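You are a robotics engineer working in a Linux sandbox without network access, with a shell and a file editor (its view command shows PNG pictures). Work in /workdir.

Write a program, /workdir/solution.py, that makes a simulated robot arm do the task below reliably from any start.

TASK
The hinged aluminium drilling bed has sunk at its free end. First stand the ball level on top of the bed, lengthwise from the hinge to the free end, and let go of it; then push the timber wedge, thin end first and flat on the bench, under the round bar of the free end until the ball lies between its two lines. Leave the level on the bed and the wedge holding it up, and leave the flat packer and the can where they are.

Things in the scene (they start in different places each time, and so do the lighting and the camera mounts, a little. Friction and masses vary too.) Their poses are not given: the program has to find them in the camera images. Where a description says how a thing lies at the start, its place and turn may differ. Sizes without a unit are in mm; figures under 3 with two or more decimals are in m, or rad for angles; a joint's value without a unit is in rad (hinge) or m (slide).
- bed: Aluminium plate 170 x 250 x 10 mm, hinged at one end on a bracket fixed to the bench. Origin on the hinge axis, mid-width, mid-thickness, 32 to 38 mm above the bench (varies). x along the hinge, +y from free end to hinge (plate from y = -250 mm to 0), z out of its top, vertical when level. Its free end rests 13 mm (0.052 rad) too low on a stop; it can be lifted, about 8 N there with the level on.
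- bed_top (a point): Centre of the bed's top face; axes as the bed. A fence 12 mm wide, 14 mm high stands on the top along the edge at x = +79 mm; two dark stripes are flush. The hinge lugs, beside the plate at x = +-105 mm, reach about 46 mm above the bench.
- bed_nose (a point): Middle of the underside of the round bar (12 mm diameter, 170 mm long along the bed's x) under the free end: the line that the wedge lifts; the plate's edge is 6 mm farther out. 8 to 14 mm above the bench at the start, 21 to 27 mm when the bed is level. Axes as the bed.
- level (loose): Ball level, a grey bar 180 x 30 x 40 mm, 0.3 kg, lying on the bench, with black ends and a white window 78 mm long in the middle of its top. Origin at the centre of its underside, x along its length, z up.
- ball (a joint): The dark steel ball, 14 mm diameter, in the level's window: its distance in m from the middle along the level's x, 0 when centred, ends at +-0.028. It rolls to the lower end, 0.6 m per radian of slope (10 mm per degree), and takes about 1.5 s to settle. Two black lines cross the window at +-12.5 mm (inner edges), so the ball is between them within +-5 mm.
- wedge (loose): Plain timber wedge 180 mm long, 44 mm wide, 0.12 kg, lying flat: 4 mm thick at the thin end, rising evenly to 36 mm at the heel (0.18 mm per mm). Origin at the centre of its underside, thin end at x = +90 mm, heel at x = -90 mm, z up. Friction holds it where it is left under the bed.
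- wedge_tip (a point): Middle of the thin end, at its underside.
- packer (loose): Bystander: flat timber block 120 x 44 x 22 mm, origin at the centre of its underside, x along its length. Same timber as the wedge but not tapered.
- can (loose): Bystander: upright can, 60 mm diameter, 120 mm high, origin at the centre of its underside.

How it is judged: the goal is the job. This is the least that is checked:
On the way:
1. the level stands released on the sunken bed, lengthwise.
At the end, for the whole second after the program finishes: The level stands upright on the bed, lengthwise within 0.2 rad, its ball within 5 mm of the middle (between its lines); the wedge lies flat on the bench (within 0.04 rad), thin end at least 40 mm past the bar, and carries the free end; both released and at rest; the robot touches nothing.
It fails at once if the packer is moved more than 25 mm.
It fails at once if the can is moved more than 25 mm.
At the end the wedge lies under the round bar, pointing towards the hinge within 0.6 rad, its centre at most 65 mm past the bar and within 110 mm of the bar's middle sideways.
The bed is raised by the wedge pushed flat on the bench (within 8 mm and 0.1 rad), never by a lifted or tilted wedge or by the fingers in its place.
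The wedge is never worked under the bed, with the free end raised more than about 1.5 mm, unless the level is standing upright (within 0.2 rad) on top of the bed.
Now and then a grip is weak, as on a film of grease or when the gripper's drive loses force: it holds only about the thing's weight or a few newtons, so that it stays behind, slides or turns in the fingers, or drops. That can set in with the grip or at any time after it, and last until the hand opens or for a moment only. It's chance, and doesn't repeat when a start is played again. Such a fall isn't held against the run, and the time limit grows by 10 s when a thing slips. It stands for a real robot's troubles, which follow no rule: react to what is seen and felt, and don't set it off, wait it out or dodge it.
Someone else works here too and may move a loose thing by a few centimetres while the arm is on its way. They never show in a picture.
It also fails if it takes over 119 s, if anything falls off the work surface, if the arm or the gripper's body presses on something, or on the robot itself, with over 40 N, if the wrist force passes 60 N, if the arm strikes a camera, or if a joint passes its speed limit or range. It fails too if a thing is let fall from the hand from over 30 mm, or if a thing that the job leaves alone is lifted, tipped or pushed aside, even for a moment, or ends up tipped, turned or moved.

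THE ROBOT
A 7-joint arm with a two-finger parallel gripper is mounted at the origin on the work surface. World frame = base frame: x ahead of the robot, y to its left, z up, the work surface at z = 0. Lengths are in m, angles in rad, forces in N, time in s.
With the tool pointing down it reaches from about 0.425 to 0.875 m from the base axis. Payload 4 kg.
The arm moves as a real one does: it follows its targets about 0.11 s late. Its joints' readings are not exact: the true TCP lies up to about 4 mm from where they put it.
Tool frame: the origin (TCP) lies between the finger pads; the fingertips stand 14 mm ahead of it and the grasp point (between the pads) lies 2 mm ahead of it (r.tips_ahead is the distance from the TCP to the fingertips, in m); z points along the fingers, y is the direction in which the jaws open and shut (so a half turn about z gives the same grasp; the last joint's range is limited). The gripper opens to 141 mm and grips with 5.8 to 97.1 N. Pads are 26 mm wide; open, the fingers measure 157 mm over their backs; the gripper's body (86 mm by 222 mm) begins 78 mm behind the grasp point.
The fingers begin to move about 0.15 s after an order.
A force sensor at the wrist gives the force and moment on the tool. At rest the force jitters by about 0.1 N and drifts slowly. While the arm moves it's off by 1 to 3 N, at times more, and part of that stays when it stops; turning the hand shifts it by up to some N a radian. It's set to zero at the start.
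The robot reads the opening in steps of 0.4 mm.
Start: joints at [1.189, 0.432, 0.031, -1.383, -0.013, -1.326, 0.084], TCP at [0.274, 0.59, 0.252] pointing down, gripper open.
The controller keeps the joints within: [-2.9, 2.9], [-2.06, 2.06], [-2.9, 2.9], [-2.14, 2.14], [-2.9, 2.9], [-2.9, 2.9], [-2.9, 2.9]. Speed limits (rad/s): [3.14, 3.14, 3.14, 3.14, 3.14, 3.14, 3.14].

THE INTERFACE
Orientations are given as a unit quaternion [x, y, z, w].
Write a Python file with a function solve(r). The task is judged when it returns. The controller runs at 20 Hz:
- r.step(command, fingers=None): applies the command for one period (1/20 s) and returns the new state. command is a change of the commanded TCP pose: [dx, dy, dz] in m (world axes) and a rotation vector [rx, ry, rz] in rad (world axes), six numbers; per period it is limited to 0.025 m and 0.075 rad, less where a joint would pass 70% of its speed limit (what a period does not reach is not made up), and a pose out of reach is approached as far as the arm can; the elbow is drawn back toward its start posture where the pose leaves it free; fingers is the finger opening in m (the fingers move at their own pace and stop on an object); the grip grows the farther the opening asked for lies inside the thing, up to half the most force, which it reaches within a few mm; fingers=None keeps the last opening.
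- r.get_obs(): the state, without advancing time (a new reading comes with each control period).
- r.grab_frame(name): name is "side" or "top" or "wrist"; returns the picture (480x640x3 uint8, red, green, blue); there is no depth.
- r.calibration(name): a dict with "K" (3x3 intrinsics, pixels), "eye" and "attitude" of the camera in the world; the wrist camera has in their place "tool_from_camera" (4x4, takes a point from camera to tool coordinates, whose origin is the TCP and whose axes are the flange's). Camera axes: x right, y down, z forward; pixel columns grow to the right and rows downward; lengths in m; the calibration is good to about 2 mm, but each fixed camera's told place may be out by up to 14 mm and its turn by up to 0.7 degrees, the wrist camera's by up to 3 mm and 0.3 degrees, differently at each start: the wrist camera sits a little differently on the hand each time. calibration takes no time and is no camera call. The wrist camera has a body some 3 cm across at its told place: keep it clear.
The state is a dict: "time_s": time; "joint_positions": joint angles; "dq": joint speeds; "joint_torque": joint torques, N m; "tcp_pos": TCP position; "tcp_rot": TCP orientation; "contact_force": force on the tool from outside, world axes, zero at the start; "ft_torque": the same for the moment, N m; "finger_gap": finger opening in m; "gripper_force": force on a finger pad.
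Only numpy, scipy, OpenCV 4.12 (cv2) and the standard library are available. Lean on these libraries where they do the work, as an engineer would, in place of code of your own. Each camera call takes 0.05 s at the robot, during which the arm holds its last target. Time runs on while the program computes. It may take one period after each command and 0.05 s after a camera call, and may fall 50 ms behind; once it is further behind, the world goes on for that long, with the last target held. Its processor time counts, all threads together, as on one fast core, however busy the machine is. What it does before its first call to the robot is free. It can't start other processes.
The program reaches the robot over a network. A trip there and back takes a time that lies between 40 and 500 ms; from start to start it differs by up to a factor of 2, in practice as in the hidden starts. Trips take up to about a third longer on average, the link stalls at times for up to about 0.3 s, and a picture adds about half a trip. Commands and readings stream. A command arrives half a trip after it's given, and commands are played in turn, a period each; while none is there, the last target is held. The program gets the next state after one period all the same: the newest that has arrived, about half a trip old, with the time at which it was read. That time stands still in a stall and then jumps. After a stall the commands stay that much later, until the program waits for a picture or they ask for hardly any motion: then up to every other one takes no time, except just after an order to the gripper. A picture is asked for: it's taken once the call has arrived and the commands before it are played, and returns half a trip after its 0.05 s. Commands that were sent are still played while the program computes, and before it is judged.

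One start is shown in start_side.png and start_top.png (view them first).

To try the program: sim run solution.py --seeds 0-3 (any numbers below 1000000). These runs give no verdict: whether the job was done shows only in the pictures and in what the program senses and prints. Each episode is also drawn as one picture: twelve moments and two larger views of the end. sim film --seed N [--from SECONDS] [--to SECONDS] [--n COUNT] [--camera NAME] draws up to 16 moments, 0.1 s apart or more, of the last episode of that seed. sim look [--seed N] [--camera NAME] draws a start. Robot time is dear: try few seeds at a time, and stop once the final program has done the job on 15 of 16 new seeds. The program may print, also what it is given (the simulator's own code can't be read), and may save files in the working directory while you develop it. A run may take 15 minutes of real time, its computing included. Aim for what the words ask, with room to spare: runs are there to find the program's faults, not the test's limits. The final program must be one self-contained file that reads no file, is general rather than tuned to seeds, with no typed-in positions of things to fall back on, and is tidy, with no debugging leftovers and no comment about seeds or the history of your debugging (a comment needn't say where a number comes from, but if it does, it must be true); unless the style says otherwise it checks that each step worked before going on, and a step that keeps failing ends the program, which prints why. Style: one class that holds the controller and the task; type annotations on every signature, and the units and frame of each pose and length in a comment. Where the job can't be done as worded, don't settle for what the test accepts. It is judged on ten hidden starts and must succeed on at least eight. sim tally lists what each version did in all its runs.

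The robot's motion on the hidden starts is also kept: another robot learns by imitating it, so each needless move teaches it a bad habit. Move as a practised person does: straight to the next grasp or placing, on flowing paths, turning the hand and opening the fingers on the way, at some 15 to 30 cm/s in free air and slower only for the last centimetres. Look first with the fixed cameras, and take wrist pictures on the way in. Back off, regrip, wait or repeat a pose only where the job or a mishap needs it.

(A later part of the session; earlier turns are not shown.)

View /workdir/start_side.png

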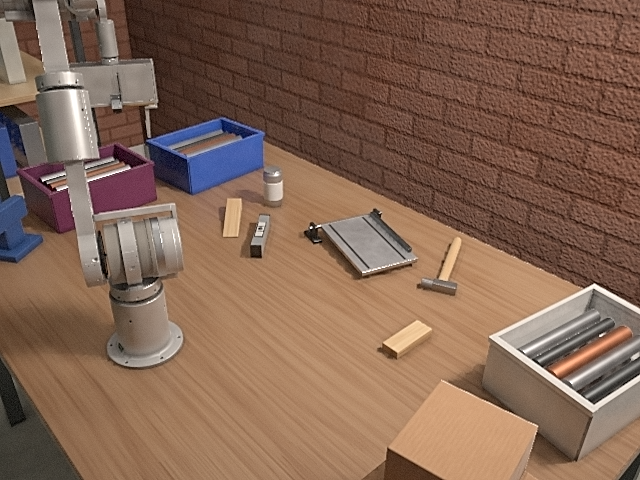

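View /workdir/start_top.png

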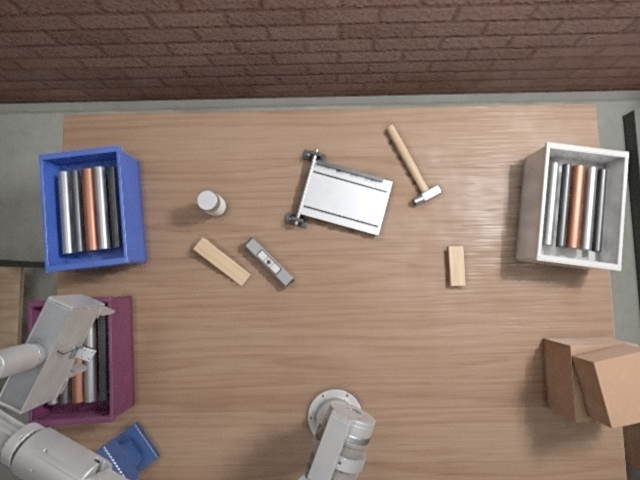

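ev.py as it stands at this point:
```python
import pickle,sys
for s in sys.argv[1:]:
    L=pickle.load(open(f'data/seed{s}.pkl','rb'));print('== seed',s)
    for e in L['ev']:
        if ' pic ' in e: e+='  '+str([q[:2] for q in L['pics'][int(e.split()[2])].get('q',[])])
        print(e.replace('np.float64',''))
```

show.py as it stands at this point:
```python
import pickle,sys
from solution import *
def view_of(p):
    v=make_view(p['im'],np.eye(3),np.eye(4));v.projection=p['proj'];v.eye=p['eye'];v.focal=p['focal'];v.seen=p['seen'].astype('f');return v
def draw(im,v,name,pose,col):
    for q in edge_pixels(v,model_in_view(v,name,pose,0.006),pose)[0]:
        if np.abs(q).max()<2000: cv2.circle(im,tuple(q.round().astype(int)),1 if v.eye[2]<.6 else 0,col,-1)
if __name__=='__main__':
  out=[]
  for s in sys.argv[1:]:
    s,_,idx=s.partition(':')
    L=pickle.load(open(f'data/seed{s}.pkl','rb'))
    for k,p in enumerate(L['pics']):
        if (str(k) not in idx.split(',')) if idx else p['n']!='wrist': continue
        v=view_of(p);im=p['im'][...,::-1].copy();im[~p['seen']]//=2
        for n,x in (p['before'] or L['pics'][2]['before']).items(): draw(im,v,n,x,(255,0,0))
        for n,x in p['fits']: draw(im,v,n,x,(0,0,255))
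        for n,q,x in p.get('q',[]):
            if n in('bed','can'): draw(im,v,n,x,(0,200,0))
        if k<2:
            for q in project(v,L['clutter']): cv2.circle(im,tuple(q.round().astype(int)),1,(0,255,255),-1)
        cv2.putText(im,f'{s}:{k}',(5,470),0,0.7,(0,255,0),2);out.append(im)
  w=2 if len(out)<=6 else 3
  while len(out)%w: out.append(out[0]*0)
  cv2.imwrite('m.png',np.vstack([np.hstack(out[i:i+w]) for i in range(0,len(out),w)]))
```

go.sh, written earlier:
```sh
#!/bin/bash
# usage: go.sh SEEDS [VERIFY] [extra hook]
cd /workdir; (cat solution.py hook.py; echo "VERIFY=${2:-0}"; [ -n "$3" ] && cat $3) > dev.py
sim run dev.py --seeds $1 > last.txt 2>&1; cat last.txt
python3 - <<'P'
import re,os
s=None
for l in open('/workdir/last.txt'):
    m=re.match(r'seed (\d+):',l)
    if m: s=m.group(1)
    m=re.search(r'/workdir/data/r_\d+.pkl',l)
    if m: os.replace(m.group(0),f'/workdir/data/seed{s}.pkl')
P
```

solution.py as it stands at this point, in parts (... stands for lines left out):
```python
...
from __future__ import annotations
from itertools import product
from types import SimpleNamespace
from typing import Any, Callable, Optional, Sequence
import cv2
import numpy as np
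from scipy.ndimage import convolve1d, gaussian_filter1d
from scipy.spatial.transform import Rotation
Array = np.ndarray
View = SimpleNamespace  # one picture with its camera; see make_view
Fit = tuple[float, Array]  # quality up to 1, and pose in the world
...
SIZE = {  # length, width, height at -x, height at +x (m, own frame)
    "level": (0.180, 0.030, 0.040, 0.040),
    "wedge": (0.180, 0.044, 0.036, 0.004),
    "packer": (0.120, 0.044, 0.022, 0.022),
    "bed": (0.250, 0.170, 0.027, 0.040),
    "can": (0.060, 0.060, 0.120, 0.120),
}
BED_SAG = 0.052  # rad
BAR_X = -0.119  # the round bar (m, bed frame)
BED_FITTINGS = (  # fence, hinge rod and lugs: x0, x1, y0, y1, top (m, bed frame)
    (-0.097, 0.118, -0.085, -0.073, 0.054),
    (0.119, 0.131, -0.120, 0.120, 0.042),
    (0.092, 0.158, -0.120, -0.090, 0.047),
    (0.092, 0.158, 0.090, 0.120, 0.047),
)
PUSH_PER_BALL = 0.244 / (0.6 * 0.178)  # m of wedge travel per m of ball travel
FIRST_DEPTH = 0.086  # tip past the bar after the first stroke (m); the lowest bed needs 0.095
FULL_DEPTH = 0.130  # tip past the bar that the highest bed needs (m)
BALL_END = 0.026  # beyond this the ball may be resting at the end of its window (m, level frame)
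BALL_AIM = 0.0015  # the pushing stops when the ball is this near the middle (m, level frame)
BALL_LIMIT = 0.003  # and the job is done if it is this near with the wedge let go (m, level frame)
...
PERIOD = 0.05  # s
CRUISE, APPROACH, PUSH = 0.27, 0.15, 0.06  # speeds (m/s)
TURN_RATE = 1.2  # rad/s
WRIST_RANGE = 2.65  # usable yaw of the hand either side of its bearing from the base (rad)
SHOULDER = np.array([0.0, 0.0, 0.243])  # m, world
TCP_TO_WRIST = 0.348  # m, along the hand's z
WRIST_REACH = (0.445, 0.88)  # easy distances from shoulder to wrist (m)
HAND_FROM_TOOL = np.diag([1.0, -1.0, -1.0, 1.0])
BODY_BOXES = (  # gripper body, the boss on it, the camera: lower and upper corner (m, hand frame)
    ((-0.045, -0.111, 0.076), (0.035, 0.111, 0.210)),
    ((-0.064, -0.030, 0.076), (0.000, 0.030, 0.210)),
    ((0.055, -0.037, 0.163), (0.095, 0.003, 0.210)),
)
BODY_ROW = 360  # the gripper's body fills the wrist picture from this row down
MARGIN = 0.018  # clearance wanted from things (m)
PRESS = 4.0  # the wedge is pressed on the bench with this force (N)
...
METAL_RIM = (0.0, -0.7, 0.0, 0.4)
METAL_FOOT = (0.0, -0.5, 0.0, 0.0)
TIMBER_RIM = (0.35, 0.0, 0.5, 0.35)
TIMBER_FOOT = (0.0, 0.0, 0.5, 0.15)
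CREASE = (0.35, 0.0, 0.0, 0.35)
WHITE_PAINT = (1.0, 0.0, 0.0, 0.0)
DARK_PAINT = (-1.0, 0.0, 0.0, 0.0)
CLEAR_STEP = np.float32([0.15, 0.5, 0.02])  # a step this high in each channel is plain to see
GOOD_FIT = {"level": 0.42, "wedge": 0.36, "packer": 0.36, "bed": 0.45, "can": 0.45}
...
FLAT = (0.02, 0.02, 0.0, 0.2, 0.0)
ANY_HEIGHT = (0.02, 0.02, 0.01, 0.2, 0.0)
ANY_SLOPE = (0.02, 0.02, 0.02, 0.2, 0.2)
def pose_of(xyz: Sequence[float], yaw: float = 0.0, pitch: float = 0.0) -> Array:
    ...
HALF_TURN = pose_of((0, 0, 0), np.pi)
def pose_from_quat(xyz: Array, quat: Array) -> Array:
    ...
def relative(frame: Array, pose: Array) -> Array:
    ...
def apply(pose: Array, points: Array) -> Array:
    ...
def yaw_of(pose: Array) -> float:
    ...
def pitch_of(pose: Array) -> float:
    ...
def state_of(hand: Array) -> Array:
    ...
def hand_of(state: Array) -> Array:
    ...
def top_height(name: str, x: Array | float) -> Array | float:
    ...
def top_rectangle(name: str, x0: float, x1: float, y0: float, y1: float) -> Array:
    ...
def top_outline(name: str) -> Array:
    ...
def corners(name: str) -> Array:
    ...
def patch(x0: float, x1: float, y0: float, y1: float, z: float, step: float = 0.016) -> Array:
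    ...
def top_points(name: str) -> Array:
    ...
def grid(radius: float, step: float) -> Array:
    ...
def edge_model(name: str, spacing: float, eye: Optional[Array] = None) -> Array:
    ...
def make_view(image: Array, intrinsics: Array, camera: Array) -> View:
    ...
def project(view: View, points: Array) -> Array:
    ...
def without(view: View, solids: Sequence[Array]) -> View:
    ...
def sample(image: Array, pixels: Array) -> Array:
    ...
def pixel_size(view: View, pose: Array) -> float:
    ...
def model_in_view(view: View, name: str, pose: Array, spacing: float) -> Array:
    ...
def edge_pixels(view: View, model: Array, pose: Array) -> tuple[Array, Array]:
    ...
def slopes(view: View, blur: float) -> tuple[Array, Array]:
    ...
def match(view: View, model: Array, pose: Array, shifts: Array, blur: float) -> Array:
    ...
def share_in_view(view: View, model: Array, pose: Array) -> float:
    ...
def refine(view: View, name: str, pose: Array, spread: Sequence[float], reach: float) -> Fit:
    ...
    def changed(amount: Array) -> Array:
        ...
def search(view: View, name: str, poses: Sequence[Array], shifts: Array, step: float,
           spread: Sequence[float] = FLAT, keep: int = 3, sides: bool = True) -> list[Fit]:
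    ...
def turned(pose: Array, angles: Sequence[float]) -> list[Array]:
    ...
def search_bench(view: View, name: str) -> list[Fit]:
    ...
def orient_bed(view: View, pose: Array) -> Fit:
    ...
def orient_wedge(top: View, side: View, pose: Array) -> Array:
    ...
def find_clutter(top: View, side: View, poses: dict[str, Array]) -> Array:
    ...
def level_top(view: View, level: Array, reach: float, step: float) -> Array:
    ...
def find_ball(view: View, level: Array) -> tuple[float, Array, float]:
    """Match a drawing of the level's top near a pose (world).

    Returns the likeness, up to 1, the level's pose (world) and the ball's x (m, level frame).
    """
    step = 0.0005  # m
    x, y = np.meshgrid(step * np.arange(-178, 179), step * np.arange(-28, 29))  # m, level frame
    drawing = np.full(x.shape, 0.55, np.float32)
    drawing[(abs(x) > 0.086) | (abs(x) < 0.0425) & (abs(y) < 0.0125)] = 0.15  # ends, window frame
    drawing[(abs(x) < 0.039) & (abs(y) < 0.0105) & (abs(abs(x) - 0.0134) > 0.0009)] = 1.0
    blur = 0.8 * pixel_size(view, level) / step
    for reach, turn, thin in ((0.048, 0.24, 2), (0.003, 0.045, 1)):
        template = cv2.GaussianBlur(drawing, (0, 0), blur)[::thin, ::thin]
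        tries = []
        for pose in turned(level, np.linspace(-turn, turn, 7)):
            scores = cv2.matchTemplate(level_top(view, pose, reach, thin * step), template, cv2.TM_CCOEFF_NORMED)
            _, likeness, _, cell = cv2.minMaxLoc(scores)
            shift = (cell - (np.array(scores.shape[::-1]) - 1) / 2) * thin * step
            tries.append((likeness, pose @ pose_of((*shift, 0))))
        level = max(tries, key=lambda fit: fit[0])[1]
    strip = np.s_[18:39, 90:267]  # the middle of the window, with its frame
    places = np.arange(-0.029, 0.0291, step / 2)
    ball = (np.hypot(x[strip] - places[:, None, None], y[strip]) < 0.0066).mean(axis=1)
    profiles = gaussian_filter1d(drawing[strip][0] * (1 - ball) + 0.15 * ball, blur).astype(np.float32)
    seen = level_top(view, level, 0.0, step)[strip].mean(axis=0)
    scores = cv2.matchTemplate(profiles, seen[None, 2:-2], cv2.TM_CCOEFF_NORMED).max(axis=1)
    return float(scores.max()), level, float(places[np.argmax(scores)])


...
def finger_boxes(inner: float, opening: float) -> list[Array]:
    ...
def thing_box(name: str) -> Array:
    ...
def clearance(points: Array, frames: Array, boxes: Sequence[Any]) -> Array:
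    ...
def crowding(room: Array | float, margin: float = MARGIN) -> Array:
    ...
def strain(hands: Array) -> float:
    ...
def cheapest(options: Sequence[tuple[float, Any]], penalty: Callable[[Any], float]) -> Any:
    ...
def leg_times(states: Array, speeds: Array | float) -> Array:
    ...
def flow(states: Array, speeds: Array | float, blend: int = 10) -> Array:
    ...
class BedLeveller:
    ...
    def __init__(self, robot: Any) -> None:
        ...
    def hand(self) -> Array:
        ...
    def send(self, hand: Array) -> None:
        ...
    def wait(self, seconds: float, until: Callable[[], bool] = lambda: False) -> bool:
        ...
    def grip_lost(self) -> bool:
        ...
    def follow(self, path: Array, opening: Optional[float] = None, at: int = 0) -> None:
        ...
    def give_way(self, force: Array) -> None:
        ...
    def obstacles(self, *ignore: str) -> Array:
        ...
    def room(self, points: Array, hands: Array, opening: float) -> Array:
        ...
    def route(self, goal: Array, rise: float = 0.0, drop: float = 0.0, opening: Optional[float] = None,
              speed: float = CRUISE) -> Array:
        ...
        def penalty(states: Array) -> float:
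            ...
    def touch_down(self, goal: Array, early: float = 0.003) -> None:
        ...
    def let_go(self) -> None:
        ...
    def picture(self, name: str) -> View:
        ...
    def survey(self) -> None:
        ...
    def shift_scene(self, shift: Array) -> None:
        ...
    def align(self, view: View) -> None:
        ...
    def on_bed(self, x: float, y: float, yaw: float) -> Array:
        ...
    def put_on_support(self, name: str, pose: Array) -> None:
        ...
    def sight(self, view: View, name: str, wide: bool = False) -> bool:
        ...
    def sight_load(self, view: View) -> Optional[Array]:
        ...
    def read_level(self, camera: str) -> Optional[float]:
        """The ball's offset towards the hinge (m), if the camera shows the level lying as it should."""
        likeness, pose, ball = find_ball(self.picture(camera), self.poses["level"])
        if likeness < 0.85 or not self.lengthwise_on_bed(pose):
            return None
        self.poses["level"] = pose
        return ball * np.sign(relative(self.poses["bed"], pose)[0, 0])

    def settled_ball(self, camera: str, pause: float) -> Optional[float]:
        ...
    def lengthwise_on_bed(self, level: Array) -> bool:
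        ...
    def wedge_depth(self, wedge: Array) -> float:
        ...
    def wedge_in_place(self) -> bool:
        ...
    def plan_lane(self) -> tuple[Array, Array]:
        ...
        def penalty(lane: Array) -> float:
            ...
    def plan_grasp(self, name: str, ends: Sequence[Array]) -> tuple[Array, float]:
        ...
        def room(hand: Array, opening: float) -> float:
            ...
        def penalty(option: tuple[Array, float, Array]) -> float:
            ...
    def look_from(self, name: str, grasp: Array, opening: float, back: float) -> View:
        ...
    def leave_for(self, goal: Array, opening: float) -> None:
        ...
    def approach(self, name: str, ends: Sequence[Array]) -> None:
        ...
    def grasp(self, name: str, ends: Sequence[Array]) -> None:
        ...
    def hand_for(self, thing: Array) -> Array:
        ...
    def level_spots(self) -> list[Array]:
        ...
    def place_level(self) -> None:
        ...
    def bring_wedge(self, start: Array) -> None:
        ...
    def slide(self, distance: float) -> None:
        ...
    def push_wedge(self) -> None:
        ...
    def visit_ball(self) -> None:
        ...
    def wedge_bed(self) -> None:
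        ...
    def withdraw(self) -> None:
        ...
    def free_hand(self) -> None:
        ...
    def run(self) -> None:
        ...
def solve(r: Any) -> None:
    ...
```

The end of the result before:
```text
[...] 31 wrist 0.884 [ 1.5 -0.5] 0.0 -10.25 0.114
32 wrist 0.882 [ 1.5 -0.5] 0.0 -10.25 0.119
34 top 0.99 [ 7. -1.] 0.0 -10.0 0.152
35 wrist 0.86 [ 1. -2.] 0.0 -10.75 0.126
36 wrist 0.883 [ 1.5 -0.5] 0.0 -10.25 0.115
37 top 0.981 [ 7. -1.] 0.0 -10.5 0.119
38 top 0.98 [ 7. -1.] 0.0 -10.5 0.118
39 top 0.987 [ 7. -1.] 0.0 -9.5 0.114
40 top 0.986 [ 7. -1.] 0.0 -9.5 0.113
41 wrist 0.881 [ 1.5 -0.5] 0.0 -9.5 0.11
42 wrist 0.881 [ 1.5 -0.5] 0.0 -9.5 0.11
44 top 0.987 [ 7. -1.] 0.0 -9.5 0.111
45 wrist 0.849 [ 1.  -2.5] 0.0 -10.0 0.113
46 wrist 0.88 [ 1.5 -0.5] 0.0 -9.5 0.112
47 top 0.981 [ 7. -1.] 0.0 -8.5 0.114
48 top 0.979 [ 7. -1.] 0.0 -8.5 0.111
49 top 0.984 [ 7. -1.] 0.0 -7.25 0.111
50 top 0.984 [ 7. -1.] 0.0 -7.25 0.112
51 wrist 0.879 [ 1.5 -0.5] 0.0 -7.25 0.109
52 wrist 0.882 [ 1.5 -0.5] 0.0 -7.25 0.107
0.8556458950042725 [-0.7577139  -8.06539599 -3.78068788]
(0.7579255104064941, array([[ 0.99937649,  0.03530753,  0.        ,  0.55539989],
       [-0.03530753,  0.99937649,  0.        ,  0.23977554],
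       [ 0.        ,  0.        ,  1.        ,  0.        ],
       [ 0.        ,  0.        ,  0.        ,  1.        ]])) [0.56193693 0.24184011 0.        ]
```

```bash
cd /workdir; cat > edlib.py <<'E'
class Ed:
    def __init__(s,f='solution.py'): s.f=f; s.s=open(f).read()
    def rep(s,a,b):
        assert s.s.count(a)==1,(s.s.count(a),a); s.s=s.s.replace(a,b)
    def between(s,a,b,new):
        assert s.s.count(a)==1,(s.s.count(a),a)
        i=s.s.index(a); j=s.s.index(b,i); s.s=s.s[:i]+new+s.s[j:]
    def save(s): open(s.f,'w').write(s.s)
E
python3 - <<'E'
from edlib import *
e=Ed()
e.rep("((0.048, 0.24, 2), (0.003, 0.045, 1))","((0.048, 0.24, 4), (0.003, 0.04, 1))")
e.rep("np.linspace(-turn, turn, 7)","np.linspace(-turn, turn, 7 if thin > 1 else 5)")
e.rep("blur = 0.8 * pixel_size(view, level) / step","blur = max(0.8 * pixel_size(view, level), 0.0015) / step")
e.rep("        level = max(tries, key=lambda fit: fit[0])[1]","        likeness, level = max(tries, key=lambda fit: fit[0])")
e.rep("return float(scores.max()), level,","return min(likeness, float(scores.max()) - 0.2), level,")
e.rep("likeness < 0.85","likeness < 0.58")
e.save()
E
./go.sh 0-3 1; python3 ev.py 0 1 2 3; python3 show.py 1:2,3,4,6 2:2,3,4,6 3:2,3,4,6
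```

View /workdir/m.png

```text
seed 0: ran (34.3 s, 1.58 s of it while the program computed)
  peaks (forces smoothed over 0.04 s; joint_speed as a share of its limit): {'wrist_N': 14.13, 'joint_speed': 0.49}
  printed:
    Done after 31.1 s: the ball lies between its lines.
    wrist check of ball, mm: 0.5
    /workdir/data/r_911892.pkl
seed 1: ran (32.46 s, 1.34 s of it while the program computed)
  peaks (forces smoothed over 0.04 s; joint_speed as a share of its limit): {'wrist_N': 12.89, 'joint_speed': 0.39}
  printed:
    Done after 29.4 s: the ball lies between its lines.
    wrist check of ball, mm: 1.0
    /workdir/data/r_230594.pkl
seed 2: ran (37.6 s, 1.37 s of it while the program computed)
  peaks (forces smoothed over 0.04 s; joint_speed as a share of its limit): {'wrist_N': 20.91, 'joint_speed': 0.46}; upsets: ['level was moved 19 mm at 3.3 s']
  printed:
    Done after 34.4 s: the ball lies between its lines.
    wrist check of ball, mm: 1.5
    /workdir/data/r_360132.pkl
seed 3: ran (54.98 s, 3.04 s of it while the program computed)
  peaks (forces smoothed over 0.04 s; joint_speed as a share of its limit): {'wrist_N': 21.6, 'joint_speed': 0.52}; upsets: ['level was moved 25 mm at 2.4 s']
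  printed:
    30.2 s, wedge_bed: the ball rests -28 mm off the middle
    43.7 s, wedge_bed: the ball rests 3 mm off the middle
    Done after 52.0 s: the ball lies between its lines.
    wrist check of ball, mm: 0.25
    /workdir/data/r_717598.pkl
seed 0 drawn, picture: /workdir/pics/film_10_0.png
seed 1 drawn, picture: /workdir/pics/film_10_1.png
seed 2 drawn, picture: /workdir/pics/film_10_2.png
seed 3 drawn, picture: /workdir/pics/film_10_3.png
4 run
== seed 0
  0.22 pic 0 top err [0. 0. 0.]  []
  0.56 pic 1 side err [0.  0.1 0.1]  [('bed', 0.86), ('level', 0.81), ('can', 0.74), ('wedge', 0.63), ('packer', 0.63), ('wedge', 0.63), ('wedge', 0.41), ('wedge', 0.57), ('wedge', 0.14)]
  0.56 survey {'bed': [636.5, -42.6, 0.0, 61.1, -0.0], 'level': [444.3, 117.9, 0.0, -10.0, -0.0], 'can': [566.5, 237.5, 0.0, -0.1, -0.0], 'wedge': [530.1, 334.6, 0.0, 13.9, -0.0], 'packer': [437.1, -330.0, 0.0, 176.3, -0.0]} cpu 0.99
  0.56 plan_grasp ('level', [0.0, 0.0, 26.0, -0.0, -0.0], 0.1) cpu 0.01
  0.56 route (48, 'zmax', (0.252), 'room', 0.062) cpu 0.01
  3.88 pic 2 wrist err [ 1.5 -1.5  0.7]  [('level', 0.8)]
  3.88 shift_scene [-9.  0. -0.] cpu 0.00
  3.88 align [-9.  0.  0.] cpu 0.16
  3.88 sight ('level', True, [435.8, 119.1, 0.0, -9.7, 0.0], 'moved', [-8.6, -0.3, 0.0, 0.4, -0.0], 'werr', -0.9, None) cpu 0.17
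  3.88 plan_grasp ('level', [0.0, 0.0, 26.0, -0.0, -0.0], 0.1) cpu 0.01
  3.88 route (23, 'zmax', (0.101), 'room', 0.035) cpu 0.00
  5.81 grasp (0.029644999999999998, 48.5) cpu 0.04
  5.81 route (37, 'zmax', (0.085), 'room', 0.021) cpu 0.02
  8.07 pic 3 wrist err [-0.6 -1.5  0.9]  [('level', 0.6), ('level', 0.45), ('level', 0.4), ('level', 0.48), ('level', 0.41), ('level', 0.39), ('bed', 0.86)]
  8.07 sight_load ([-1.7, 0.0, -26.5, 0.0, -0.1], [-1.9, 0.4, -28.5, 0.2, 0.2], None) cpu 0.13
  8.07 shift_scene [ 3.8  2.3 -0. ] cpu 0.00
 10.27 touch_down ('z-goal', -1.9, (), array([-2.4, -0.2,  8.9]), 'bedz', (-2.8)) cpu 0.04
 10.73 let_go  cpu 0.01
 10.73 plan_lane [-231.6, -62.4, 2.8, 16.0, -0.0] cpu 0.04
 10.73 plan_grasp ('wedge', [-71.0, -0.0, 22.0, -0.0, -0.0], 0.114) cpu 0.04
 10.73 route (46, 'zmax', (0.106), 'room', 0.009) cpu 0.08
 13.44 pic 4 wrist err [ 0.6 -0.2  1.8]  [('wedge', 0.62), ('wedge', 0.39), ('can', 0.77)]
 13.44 sight ('wedge', True, [517.4, 333.8, 0.0, 14.3, 0.0], 'moved', [-8.1, -1.1, 0.0, 0.4, -0.0], 'werr', -0.9, None) cpu 0.09
 13.85 pic 5 top err [ 1.4 -1.8  0.4]  [('ball', 0.78)]
 13.85 read_level (-28.25, None) cpu 0.30
 13.85 plan_grasp ('wedge', [-71.0, 0.0, 22.0, 0.0, -0.0], 0.114) cpu 0.07
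 13.85 route (22, 'zmax', (0.097), 'room', 0.019) cpu 0.01
 15.72 grasp (0.04389, 46.8) cpu 0.12
 15.72 route (86, 'zmax', (0.157), 'room', 0.01) cpu 0.29
 20.54 pic 6 wrist err [ 1.5 -1.7  0.7]  [('wedge', 0.6), ('wedge', 0.55), ('wedge', 0.48), ('wedge', 0.4), ('wedge', 0.52), ('wedge', 0.36)]
 20.54 sight_load ([70.2, 0.0, -22.3, 0.0, -0.1], [72.9, 0.1, -21.3, 0.4, 0.1], None) cpu 0.79
 22.61 touch_down ('z-goal', 0.0, (0.003,), array([-1.8,  1. ,  8. ]), 'bedz', (-2.8)) cpu 0.04
 25.23 slide (107.9, 'depth', 82.5, array([-3. , -9.8,  7.4])) cpu 0.05
 26.29 pic 7 top err [ -4.2 -13.9  -1.6]  [('ball', 0.74)]
 26.29 read_level (-2.25, None) cpu 0.13
 26.67 pic 8 top err [ -4.2 -13.8  -1.6]  [('ball', 0.73)]
 26.67 read_level (-2.0, None) cpu 0.12
 27.13 slide ((4.6), 'depth', 96.4, array([-2.4, -7.5,  6.3])) cpu 0.01
 28.18 pic 9 top err [ -4.1 -13.7  -1.8]  [('ball', 0.72)]
 28.18 read_level (-0.5, None) cpu 0.10
 28.73 pic 10 top err [ -4.2 -13.8  -1.8]  [('ball', 0.74)]
 28.73 read_level (0.0, None) cpu 0.12
 29.41 let_go  cpu 0.01
 30.74 pic 11 top err [ 0.9 -1.7  0.1]  [('ball', 0.76)]
 30.74 read_level (0.0, None) cpu 0.14
 31.14 pic 12 top err [ 1.2 -1.5  0.3]  [('ball', 0.76)]
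 31.14 read_level (0.0, None) cpu 0.13
 31.14 VERIFY
 31.14 route (22, 'zmax', (0.176), 'room', 0.044) cpu 0.01
 32.83 pic 13 wrist err [ 1.  -1.5  0.1]  [('ball', 0.61)]
 32.83 read_level (0.5, None) cpu 0.10
== seed 1
  0.23 pic 0 top err [-0.   0.   0.1]  []
  0.57 pic 1 side err [0.1 0.  0.1]  [('bed', 0.85), ('level', 0.79), ('can', 0.77), ('wedge', 0.76), ('packer', 0.74), ('wedge', 0.76), ('wedge', 0.76), ('wedge', 0.67), ('wedge', 0.38)]
  0.57 survey {'bed': [644.7, 43.1, 0.0, 83.1, -0.0], 'level': [418.9, 100.7, 0.0, 34.4, -0.0], 'can': [614.0, 412.9, 0.0, 0.0, -0.0], 'wedge': [414.6, -339.8, 0.0, 78.1, -0.0], 'packer': [465.2, 362.0, 0.0, 164.7, -0.0]} cpu 1.01
  0.57 plan_grasp ('level', [-0.0, -0.0, 26.0, -0.0, -0.0], 0.1) cpu 0.01
  0.57 route (51, 'zmax', (0.252), 'room', 0.061) cpu 0.01
  4.11 pic 2 wrist err [ 1.4 -1.3  1.2]  [('level', 0.77)]
  4.11 shift_scene [  6. -12.   0.] cpu 0.00
  4.11 align [  6. -12.   0.] cpu 0.10
  4.11 sight ('level', True, [423.4, 88.1, 0.0, 34.3, 0.0], 'moved', [-3.4, -13.0, 0.0, -0.0, -0.0], 'werr', 0.2, None) cpu 0.16
  4.11 plan_grasp ('level', [-0.0, 0.0, 26.0, -0.0, -0.0], 0.1) cpu 0.01
  4.11 route (23, 'zmax', (0.101), 'room', 0.034) cpu 0.01
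  6.08 grasp (0.029644999999999998, 48.5) cpu 0.04
  6.08 route (34, 'zmax', (0.085), 'room', 0.022) cpu 0.02
  8.18 pic 3 wrist err [ 0.3 -1.6  0.6]  [('level', 0.41), ('level', 0.24), ('level', 0.36), ('level', 0.49), ('level', 0.49), ('level', 0.28), ('bed', 0.82)]
  8.18 sight_load ([-0.2, 0.0, -26.5, 0.0, -0.1], [-9.8, 3.1, -26.6, 0.7, 12.1], None) cpu 0.11
  8.18 shift_scene [ 2.5 -2.6 -0. ] cpu 0.00
 10.39 touch_down ('z-goal', 1.8, (), array([ 0.3, -1.8,  8.2]), 'bedz', (-1.0)) cpu 0.04
 10.83 let_go  cpu 0.01
 10.83 plan_lane [-229.0, 60.0, 1.0, -0.0, -0.0] cpu 0.02
 10.83 plan_grasp ('wedge', [-71.0, 0.0, 22.0, 0.0, -0.0], 0.114) cpu 0.00
 10.83 route (53, 'zmax', (0.111), 'room', 0.012) cpu 0.12
 13.91 pic 4 wrist err [ 0.7 -1.7  0.6]  [('wedge', 0.72), ('wedge', 0.45)]
 13.91 sight ('wedge', True, [423.6, -358.7, 0.0, 78.0, 0.0], 'moved', [-4.1, -1.4, 0.0, -0.0, -0.0], 'werr', 0.2, None) cpu 0.07
 14.22 pic 5 top err [ 1.5 -1.3  0.4]  [('ball', 0.78)]
 14.22 read_level (-28.0, None) cpu 0.14
 14.22 plan_grasp ('wedge', [-71.0, 0.0, 22.0, 0.0, -0.0], 0.114) cpu 0.01
 14.22 route (22, 'zmax', (0.097), 'room', 0.035) cpu 0.01
 16.04 grasp (0.04389, 46.5) cpu 0.06
 16.04 route (30, 'zmax', (0.057), 'room', 0.017) cpu 0.01
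 17.90 pic 6 wrist err [ 1.4 -1.4  0.8]  [('wedge', 0.56), ('wedge', 0.26), ('wedge', 0.47), ('wedge', 0.33), ('wedge', 0.45), ('wedge', 0.34)]
 17.90 sight_load ([72.0, 0.0, -21.8, 0.0, -0.1], [99.0, 2.5, -24.9, -0.0, -0.0], None) cpu 0.11
 20.27 touch_down ('z-goal', -0.1, ((0.004006997771302082),), array([-0.7,  0.5,  9. ]), 'bedz', (-1.0)) cpu 0.04
 22.93 slide (107.2, 'depth', 83.3, array([-0.8, -6.3,  4.9])) cpu 0.05
 23.91 pic 7 top err [ -1.8 -12.3  -1.5]  [('ball', 0.79)]
 23.91 read_level (-18.25, None) cpu 0.14
 24.35 pic 8 top err [ -1.9 -12.3  -1.5]  [('ball', 0.79)]
 24.35 read_level (-18.0, None) cpu 0.09
 25.65 slide ((41.1), 'depth', 125.0, array([-1.1, -6.5,  4.5])) cpu 0.03
 26.68 pic 9 top err [ -1.3 -12.3  -1.6]  [('ball', 0.79)]
 26.68 read_level (0.75, None) cpu 0.12
 27.02 pic 10 top err [ -1.3 -12.2  -1.6]  [('ball', 0.79)]
 27.02 read_level (1.0, None) cpu 0.33
 27.72 let_go  cpu 0.02
 28.99 pic 11 top err [ 1.4 -0.3  0. ]  [('ball', 0.79)]
 28.99 read_level (0.75, None) cpu 0.30
 29.40 pic 12 top err [ 1.5 -0.3  0.2]  [('ball', 0.79)]
 29.40 read_level (0.75, None) cpu 0.26
 29.40 VERIFY
 29.40 route (23, 'zmax', (0.181), 'room', 0.046) cpu 0.01
 30.98 pic 13 wrist err [ 1.3 -0.8  1.1]  [('ball', 0.73)]
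 30.98 read_level (1.0, None) cpu 0.13
== seed 2
  0.32 pic 0 top err [0.  0.  0.1]  []
  0.74 pic 1 side err [ 0.1 -0.   0.1]  [('bed', 0.85), ('level', 0.81), ('can', 0.75), ('wedge', 0.77), ('packer', 0.75), ('wedge', 0.77), ('wedge', 0.71), ('wedge', 0.75), ('wedge', 0.32)]
  0.74 survey {'bed': [511.7, -56.3, 0.0, 63.3, -0.0], 'level': [531.0, 179.7, 0.0, 120.5, -0.0], 'can': [639.2, 335.8, 0.0, -0.0, -0.0], 'wedge': [491.0, 360.5, 0.0, -6.7, -0.0], 'packer': [457.4, -357.6, 0.0, 30.3, -0.0]} cpu 1.12
  0.74 plan_grasp ('level', [20.0, 0.0, 26.0, 0.0, -0.0], 0.1) cpu 0.01
  0.74 route (50, 'zmax', (0.252), 'room', 0.04) cpu 0.01
  4.41 pic 2 wrist err [ 1.  -2.   1.2]  [('level', 0.87)]
  4.41 shift_scene [ 12. -12.   0.] cpu 0.00
  4.41 align [ 12. -12.   0.] cpu 0.12
  4.41 sight ('level', True, [540.9, 167.4, 0.0, 120.6, 0.0], 'moved', [-15.7, -2.3, 0.0, 0.1, -0.0], 'werr', -0.2, None) cpu 0.17
  4.41 plan_grasp ('level', [20.0, 0.0, 26.0, 0.0, -0.0], 0.1) cpu 0.01
  4.41 route (23, 'zmax', (0.101), 'room', 0.016) cpu 0.01
  6.53 grasp (0.029644999999999998, 48.5) cpu 0.06
  6.53 route (36, 'zmax', (0.106), 'room', 0.023) cpu 0.04
  8.82 pic 3 wrist err [ 1.4 -1.8  1.4]  [('level', 0.57), ('level', 0.51), ('level', 0.2), ('level', 0.52), ('level', 0.47), ('level', 0.47), ('bed', 0.82)]
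  8.82 sight_load ([-16.9, 0.0, -26.4, 0.0, -0.1], [-18.7, 0.1, -29.2, 0.2, 0.5], None) cpu 0.12
  8.82 shift_scene [-22.1  10.1   0. ] cpu 0.00
 11.93 touch_down ('z-goal', 1.7, (), array([ 0.8,  1.5, 10. ]), 'bedz', (0.4)) cpu 0.06
 12.47 let_go  cpu 0.02
 12.47 plan_lane [-229.0, 30.0, -0.4, 0.0, -0.0] cpu 0.01
 12.47 plan_grasp ('wedge', [-71.0, 0.0, 22.0, 0.0, -0.0], 0.114) cpu 0.00
 12.47 route (45, 'zmax', (0.113), 'room', 0.01) cpu 0.05
 15.23 pic 4 wrist err [ 1.1 -0.9  2. ]  [('wedge', 0.7), ('wedge', 0.46)]
 15.23 sight ('wedge', True, [474.6, 356.7, 0.0, -7.3, 0.0], 'moved', [-6.1, -2.8, 0.0, -0.6, -0.0], 'werr', -0.2, None) cpu 0.12
 15.78 pic 5 top err [ 1.3 -1.7  0.4]  [('ball', 0.79)]
 15.78 read_level (-28.75, None) cpu 0.27
 15.78 plan_grasp ('wedge', [-71.0, 0.0, 22.0, -0.0, -0.0], 0.114) cpu 0.00
 15.78 route (22, 'zmax', (0.097), 'room', 0.035) cpu 0.01
 17.83 grasp (0.04389, 48.5) cpu 0.05
 17.83 route (81, 'zmax', (0.151), 'room', 0.016) cpu 0.22
 22.48 pic 6 wrist err [ 1.2 -2.3  0.9]  [('wedge', 0.77), ('wedge', 0.76), ('wedge', 0.58), ('wedge', 0.47), ('wedge', 0.72), ('wedge', 0.45)]
 22.48 sight_load ([69.6, 0.0, -21.1, 0.0, -0.2], [72.8, 0.4, -20.5, 0.5, -0.1], None) cpu 0.90
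 24.66 touch_down ('z-goal', 0.2, (0.003,), array([-1.3,  1.7, 11.9]), 'bedz', (0.4)) cpu 0.04
 27.12 slide (107.0, 'depth', 83.0, array([-3.6, -5.5,  1.4])) cpu 0.06
 28.30 pic 7 top err [-0.3 -5.6 -1.5]  [('ball', 0.79)]
 28.30 read_level (-13.0, None) cpu 0.10
 28.73 pic 8 top err [-0.3 -5.6 -1.5]  [('ball', 0.79)]
 28.73 read_level (-12.5, None) cpu 0.10
 30.00 slide ((28.6), 'depth', 119.4, array([-3.4, -6.1,  2.5])) cpu 0.03
 31.30 pic 9 top err [-1.4 -6.8 -1.2]  [('ball', 0.68)]
 31.30 read_level (1.0, None) cpu 0.11
 31.76 pic 10 top err [-1.5 -6.7 -1.2]  [('ball', 0.68)]
 31.76 read_level (0.75, None) cpu 0.11
 32.48 let_go  cpu 0.02
 33.80 pic 11 top err [ 1.7 -0.2  0.1]  [('ball', 0.67)]
 33.80 read_level (0.25, None) cpu 0.35
 34.42 pic 12 top err [ 1.3 -1.6  0.3]  [('ball', 0.72)]
 34.42 read_level (0.5, None) cpu 0.17
 34.42 VERIFY
 34.42 route (21, 'zmax', (0.183), 'room', 0.045) cpu 0.02
 36.07 pic 13 wrist err [-0.  -1.   0.1]  [('ball', 0.66)]
 36.07 read_level (1.5, None) cpu 0.15
== seed 3
  0.23 pic 0 top err [0.  0.  0.1]  []
  0.58 pic 1 side err [0.  0.1 0.1]  [('bed', 0.86), ('level', 0.8), ('can', 0.74), ('wedge', 0.61), ('packer', 0.7), ('wedge', 0.61), ('wedge', 0.39), ('wedge', 0.7), ('wedge', 0.75)]
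  0.58 survey {'bed': [565.6, 69.3, 0.0, 74.8, -0.0], 'level': [374.5, 202.3, 0.0, -173.5, -0.0], 'can': [617.7, 321.5, 0.0, -0.0, -0.0], 'wedge': [486.7, 458.4, 0.0, -32.5, -0.0], 'packer': [455.4, -412.3, 0.0, 167.1, -0.0]} cpu 1.09
  0.58 plan_grasp ('level', [0.0, 0.0, 26.0, 180.0, -0.0], 0.1) cpu 0.01
  0.58 route (42, 'zmax', (0.252), 'room', 0.063) cpu 0.01
  3.76 pic 2 wrist err [ 1.6 -1.2  1.6]  [('level', 0.77)]
  3.76 shift_scene [-12.  30.  -0.] cpu 0.00
  3.76 align [-12.  30.   0.] cpu 0.03
  3.76 sight ('level', True, [359.6, 235.0, 0.0, -173.5, 0.0], 'moved', [11.0, -34.1, 0.0, -0.1, -0.0], 'werr', 1.1, None) cpu 0.08
  3.76 plan_grasp ('level', [0.0, 0.0, 26.0, 180.0, -0.0], 0.1) cpu 0.01
  3.76 route (24, 'zmax', (0.101), 'room', 0.033) cpu 0.01
  5.71 grasp (0.029644999999999998, 48.5) cpu 0.05
  5.71 route (39, 'zmax', (0.106), 'room', 0.016) cpu 0.03
  8.07 pic 3 wrist err [-0.6 -1.5  0.7]  [('level', 0.45), ('level', 0.42), ('level', 0.43), ('level', 0.46), ('level', 0.37), ('level', 0.31), ('bed', 0.84)]
  8.07 sight_load ([-1.5, 0.0, -26.5, 180.0, 0.1], [-0.8, 0.7, -26.1, -180.0, 0.0], None) cpu 0.53
  8.07 shift_scene [  9.9 -19.8   0. ] cpu 0.00
 10.59 touch_down ('z-goal', -2.1, (), array([-2.2, -0.4,  7.2]), 'bedz', (4.5)) cpu 0.04
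 11.07 let_go  cpu 0.01
 11.07 plan_lane [-229.0, 0.0, -4.5, -0.0, -0.0] cpu 0.01
 11.07 plan_grasp ('wedge', [-0.0, 0.0, 24.7, 0.0, 25.8], 0.114) cpu 0.30
 11.07 route (48, 'zmax', (0.111), 'room', 0.009) cpu 0.14
 14.07 pic 4 wrist err [ 1.2 -0.3  2.7]  [('wedge', 0.62), ('wedge', 0.43)]
 14.07 sight ('wedge', True, [486.6, 471.5, 0.0, -33.0, 0.0], 'moved', [0.2, 3.4, 0.0, -0.5, -0.0], 'werr', 1.1, None) cpu 0.39
 14.51 pic 5 top err [ 4.4 -4.   0.7]  [('ball', 0.78)]
 14.51 read_level (-29.0, None) cpu 0.23
 14.51 plan_grasp ('wedge', [-0.0, 0.0, 23.8, -0.0, 17.2], 0.114) cpu 0.27
 14.51 route (22, 'zmax', (0.107), 'room', 0.009) cpu 0.12
 16.75 grasp (0.04389, 48.6) cpu 0.43
 16.75 route (71, 'zmax', (0.146), 'room', 0.005) cpu 0.33
 20.90 pic 6 wrist err [ 1.2 -2.4  0.9]  [('wedge', 0.74), ('wedge', 0.74), ('wedge', 0.68), ('wedge', 0.58), ('wedge', 0.53), ('wedge', 0.46)]
 20.90 sight_load ([4.0, 0.0, -21.6, 0.0, -17.3], [6.2, 0.4, -16.8, 0.1, -18.9], None) cpu 0.52
 22.95 touch_down ('z-goal', 1.7, (0.003,), array([0.9, 1.8, 9. ]), 'bedz', (4.5)) cpu 0.04
 24.94 slide (105.8, 'depth', 58.5, array([-1.5, -5.6, -1.4])) cpu 0.05
 26.02 pic 7 top err [-0.3 -2.2 -0.3]  [('ball', 0.42)]
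 26.02 read_level (None, None) cpu 0.12
 26.38 pic 8 top err [-0.3 -2.3 -0.3]  [('ball', 0.42)]
 26.38 read_level (None, None) cpu 0.10
 26.77 let_go  cpu 0.01
 28.02 pic 9 top err [ 1.1 -0.3 -0. ]  [('ball', 0.55)]
 28.02 read_level (None, None) cpu 0.14
 28.36 pic 10 top err [ 1.1 -1.5  0.3]  [('ball', 0.57)]
 28.36 read_level (None, None) cpu 0.14
 28.36 route (18, 'zmax', (0.143), 'room', 0.027) cpu 0.01
 29.76 pic 11 wrist err [-0.4 -4.3  0.3]  [('ball', 0.73)]
 29.76 read_level (-28.25, None) cpu 0.16
 30.22 pic 12 wrist err [ 1.  -1.8  0.5]  [('ball', 0.73)]
 30.22 read_level (-28.0, None) cpu 0.38
 30.22 plan_lane [-229.0, 0.0, -4.5, -0.0, -0.0] cpu 0.02
 30.22 plan_grasp ('wedge', [-71.0, -0.0, 22.0, 0.0, -0.0], 0.114) cpu 0.00
 30.22 route (22, 'zmax', (0.143), 'room', 0.045) cpu 0.01
 31.87 pic 13 wrist err [2.1 1.2 0.8]  [('wedge', 0.68), ('wedge', 0.54)]
 31.87 sight ('wedge', True, [523.6, -62.8, 0.0, 75.0, 0.0], 'moved', [-1.0, 0.3, -1.5, 0.4, -0.3], 'werr', 1.1, None) cpu 0.09
 31.87 plan_grasp ('wedge', [-71.0, 0.0, 22.0, 0.0, -0.0], 0.114) cpu 0.01
 31.87 route (22, 'zmax', (0.099), 'room', 0.035) cpu 0.00
 33.72 grasp (0.04389, 48.5) cpu 0.06
 35.12 slide (24.7, 'depth', 82.5, array([-1.9, -7.2,  4.1])) cpu 0.04
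 36.15 pic 14 top err [-1.1 -7.6  1. ]  [('ball', 0.76)]
 36.15 read_level (-17.25, None) cpu 0.33
 36.63 pic 15 top err [-1.1 -7.6  1. ]  [('ball', 0.76)]
 36.63 read_level (-17.25, None) cpu 0.11
 37.99 slide ((39.4), 'depth', 122.4, array([-1.8, -8. ,  8. ])) cpu 0.04
 39.02 pic 16 top err [-1.6 -8.2  0.4]  [('ball', 0.57)]
 39.02 read_level (None, None) cpu 0.17
 39.34 pic 17 top err [-1.6 -8.1  0.4]  [('ball', 0.57)]
 39.34 read_level (None, None) cpu 0.12
 39.95 let_go  cpu 0.02
 41.25 pic 18 top err [ 1.  -1.5  0. ]  [('ball', 0.58)]
 41.25 read_level (1.5, None) cpu 0.42
 41.66 pic 19 top err [ 1.3 -1.5  0.3]  [('ball', 0.57)]
 41.66 read_level (None, None) cpu 0.30
 41.66 route (20, 'zmax', (0.144), 'room', 0.034) cpu 0.01
 43.18 pic 20 wrist err [ 0.2 -1.1  0.2]  [('ball', 0.63)]
 43.18 read_level (3.5, None) cpu 0.28
 43.69 pic 21 wrist err [ 0.8 -1.4  0.4]  [('ball', 0.64)]
 43.69 read_level (3.25, None) cpu 0.15
 43.69 plan_lane [-229.0, 0.0, -4.5, -0.0, -0.0] cpu 0.02
 43.69 plan_grasp ('wedge', [-71.0, 0.0, 22.0, 0.0, -0.0], 0.114) cpu 0.02
 43.69 route (18, 'zmax', (0.144), 'room', 0.03) cpu 0.01
 45.09 pic 22 wrist err [1.7 0.9 0.5]  [('wedge', 0.69), ('wedge', 0.47)]
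 45.09 sight ('wedge', True, [541.0, 4.0, 0.0, 75.6, 0.0], 'moved', [-0.2, 1.6, 0.5, 0.8, -0.4], 'werr', 1.1, None) cpu 0.10
 45.09 plan_grasp ('wedge', [-71.0, 0.0, 22.0, -0.0, -0.0], 0.114) cpu 0.02
 45.09 route (22, 'zmax', (0.097), 'room', 0.011) cpu 0.07
 46.98 grasp (0.04389, 48.5) cpu 0.14
 48.24 slide ((-7.4), 'depth', 126.1, array([1.1, 3.8, 8.8])) cpu 0.03
 49.26 pic 23 top err [3.6 2.9 0.3]  [('ball', 0.62)]
 49.26 read_level (0.25, None) cpu 0.40
 49.73 pic 24 top err [3.6 2.9 0.3]  [('ball', 0.62)]
 49.73 read_level (-0.0, None) cpu 0.15
 50.36 let_go  cpu 0.02
 51.63 pic 25 top err [ 1.  -1.6 -0.1]  [('ball', 0.6)]
 51.63 read_level (-0.5, None) cpu 0.11
 51.95 pic 26 top err [ 1.2 -1.4  0.2]  [('ball', 0.6)]
 51.95 read_level (-0.5, None) cpu 0.15
 51.95 VERIFY
 51.95 route (21, 'zmax', (0.183), 'room', 0.044) cpu 0.02
 53.47 pic 27 wrist err [ 0.9 -1.3  0.2]  [('ball', 0.67)]
 53.47 read_level (0.25, None) cpu 0.13
```

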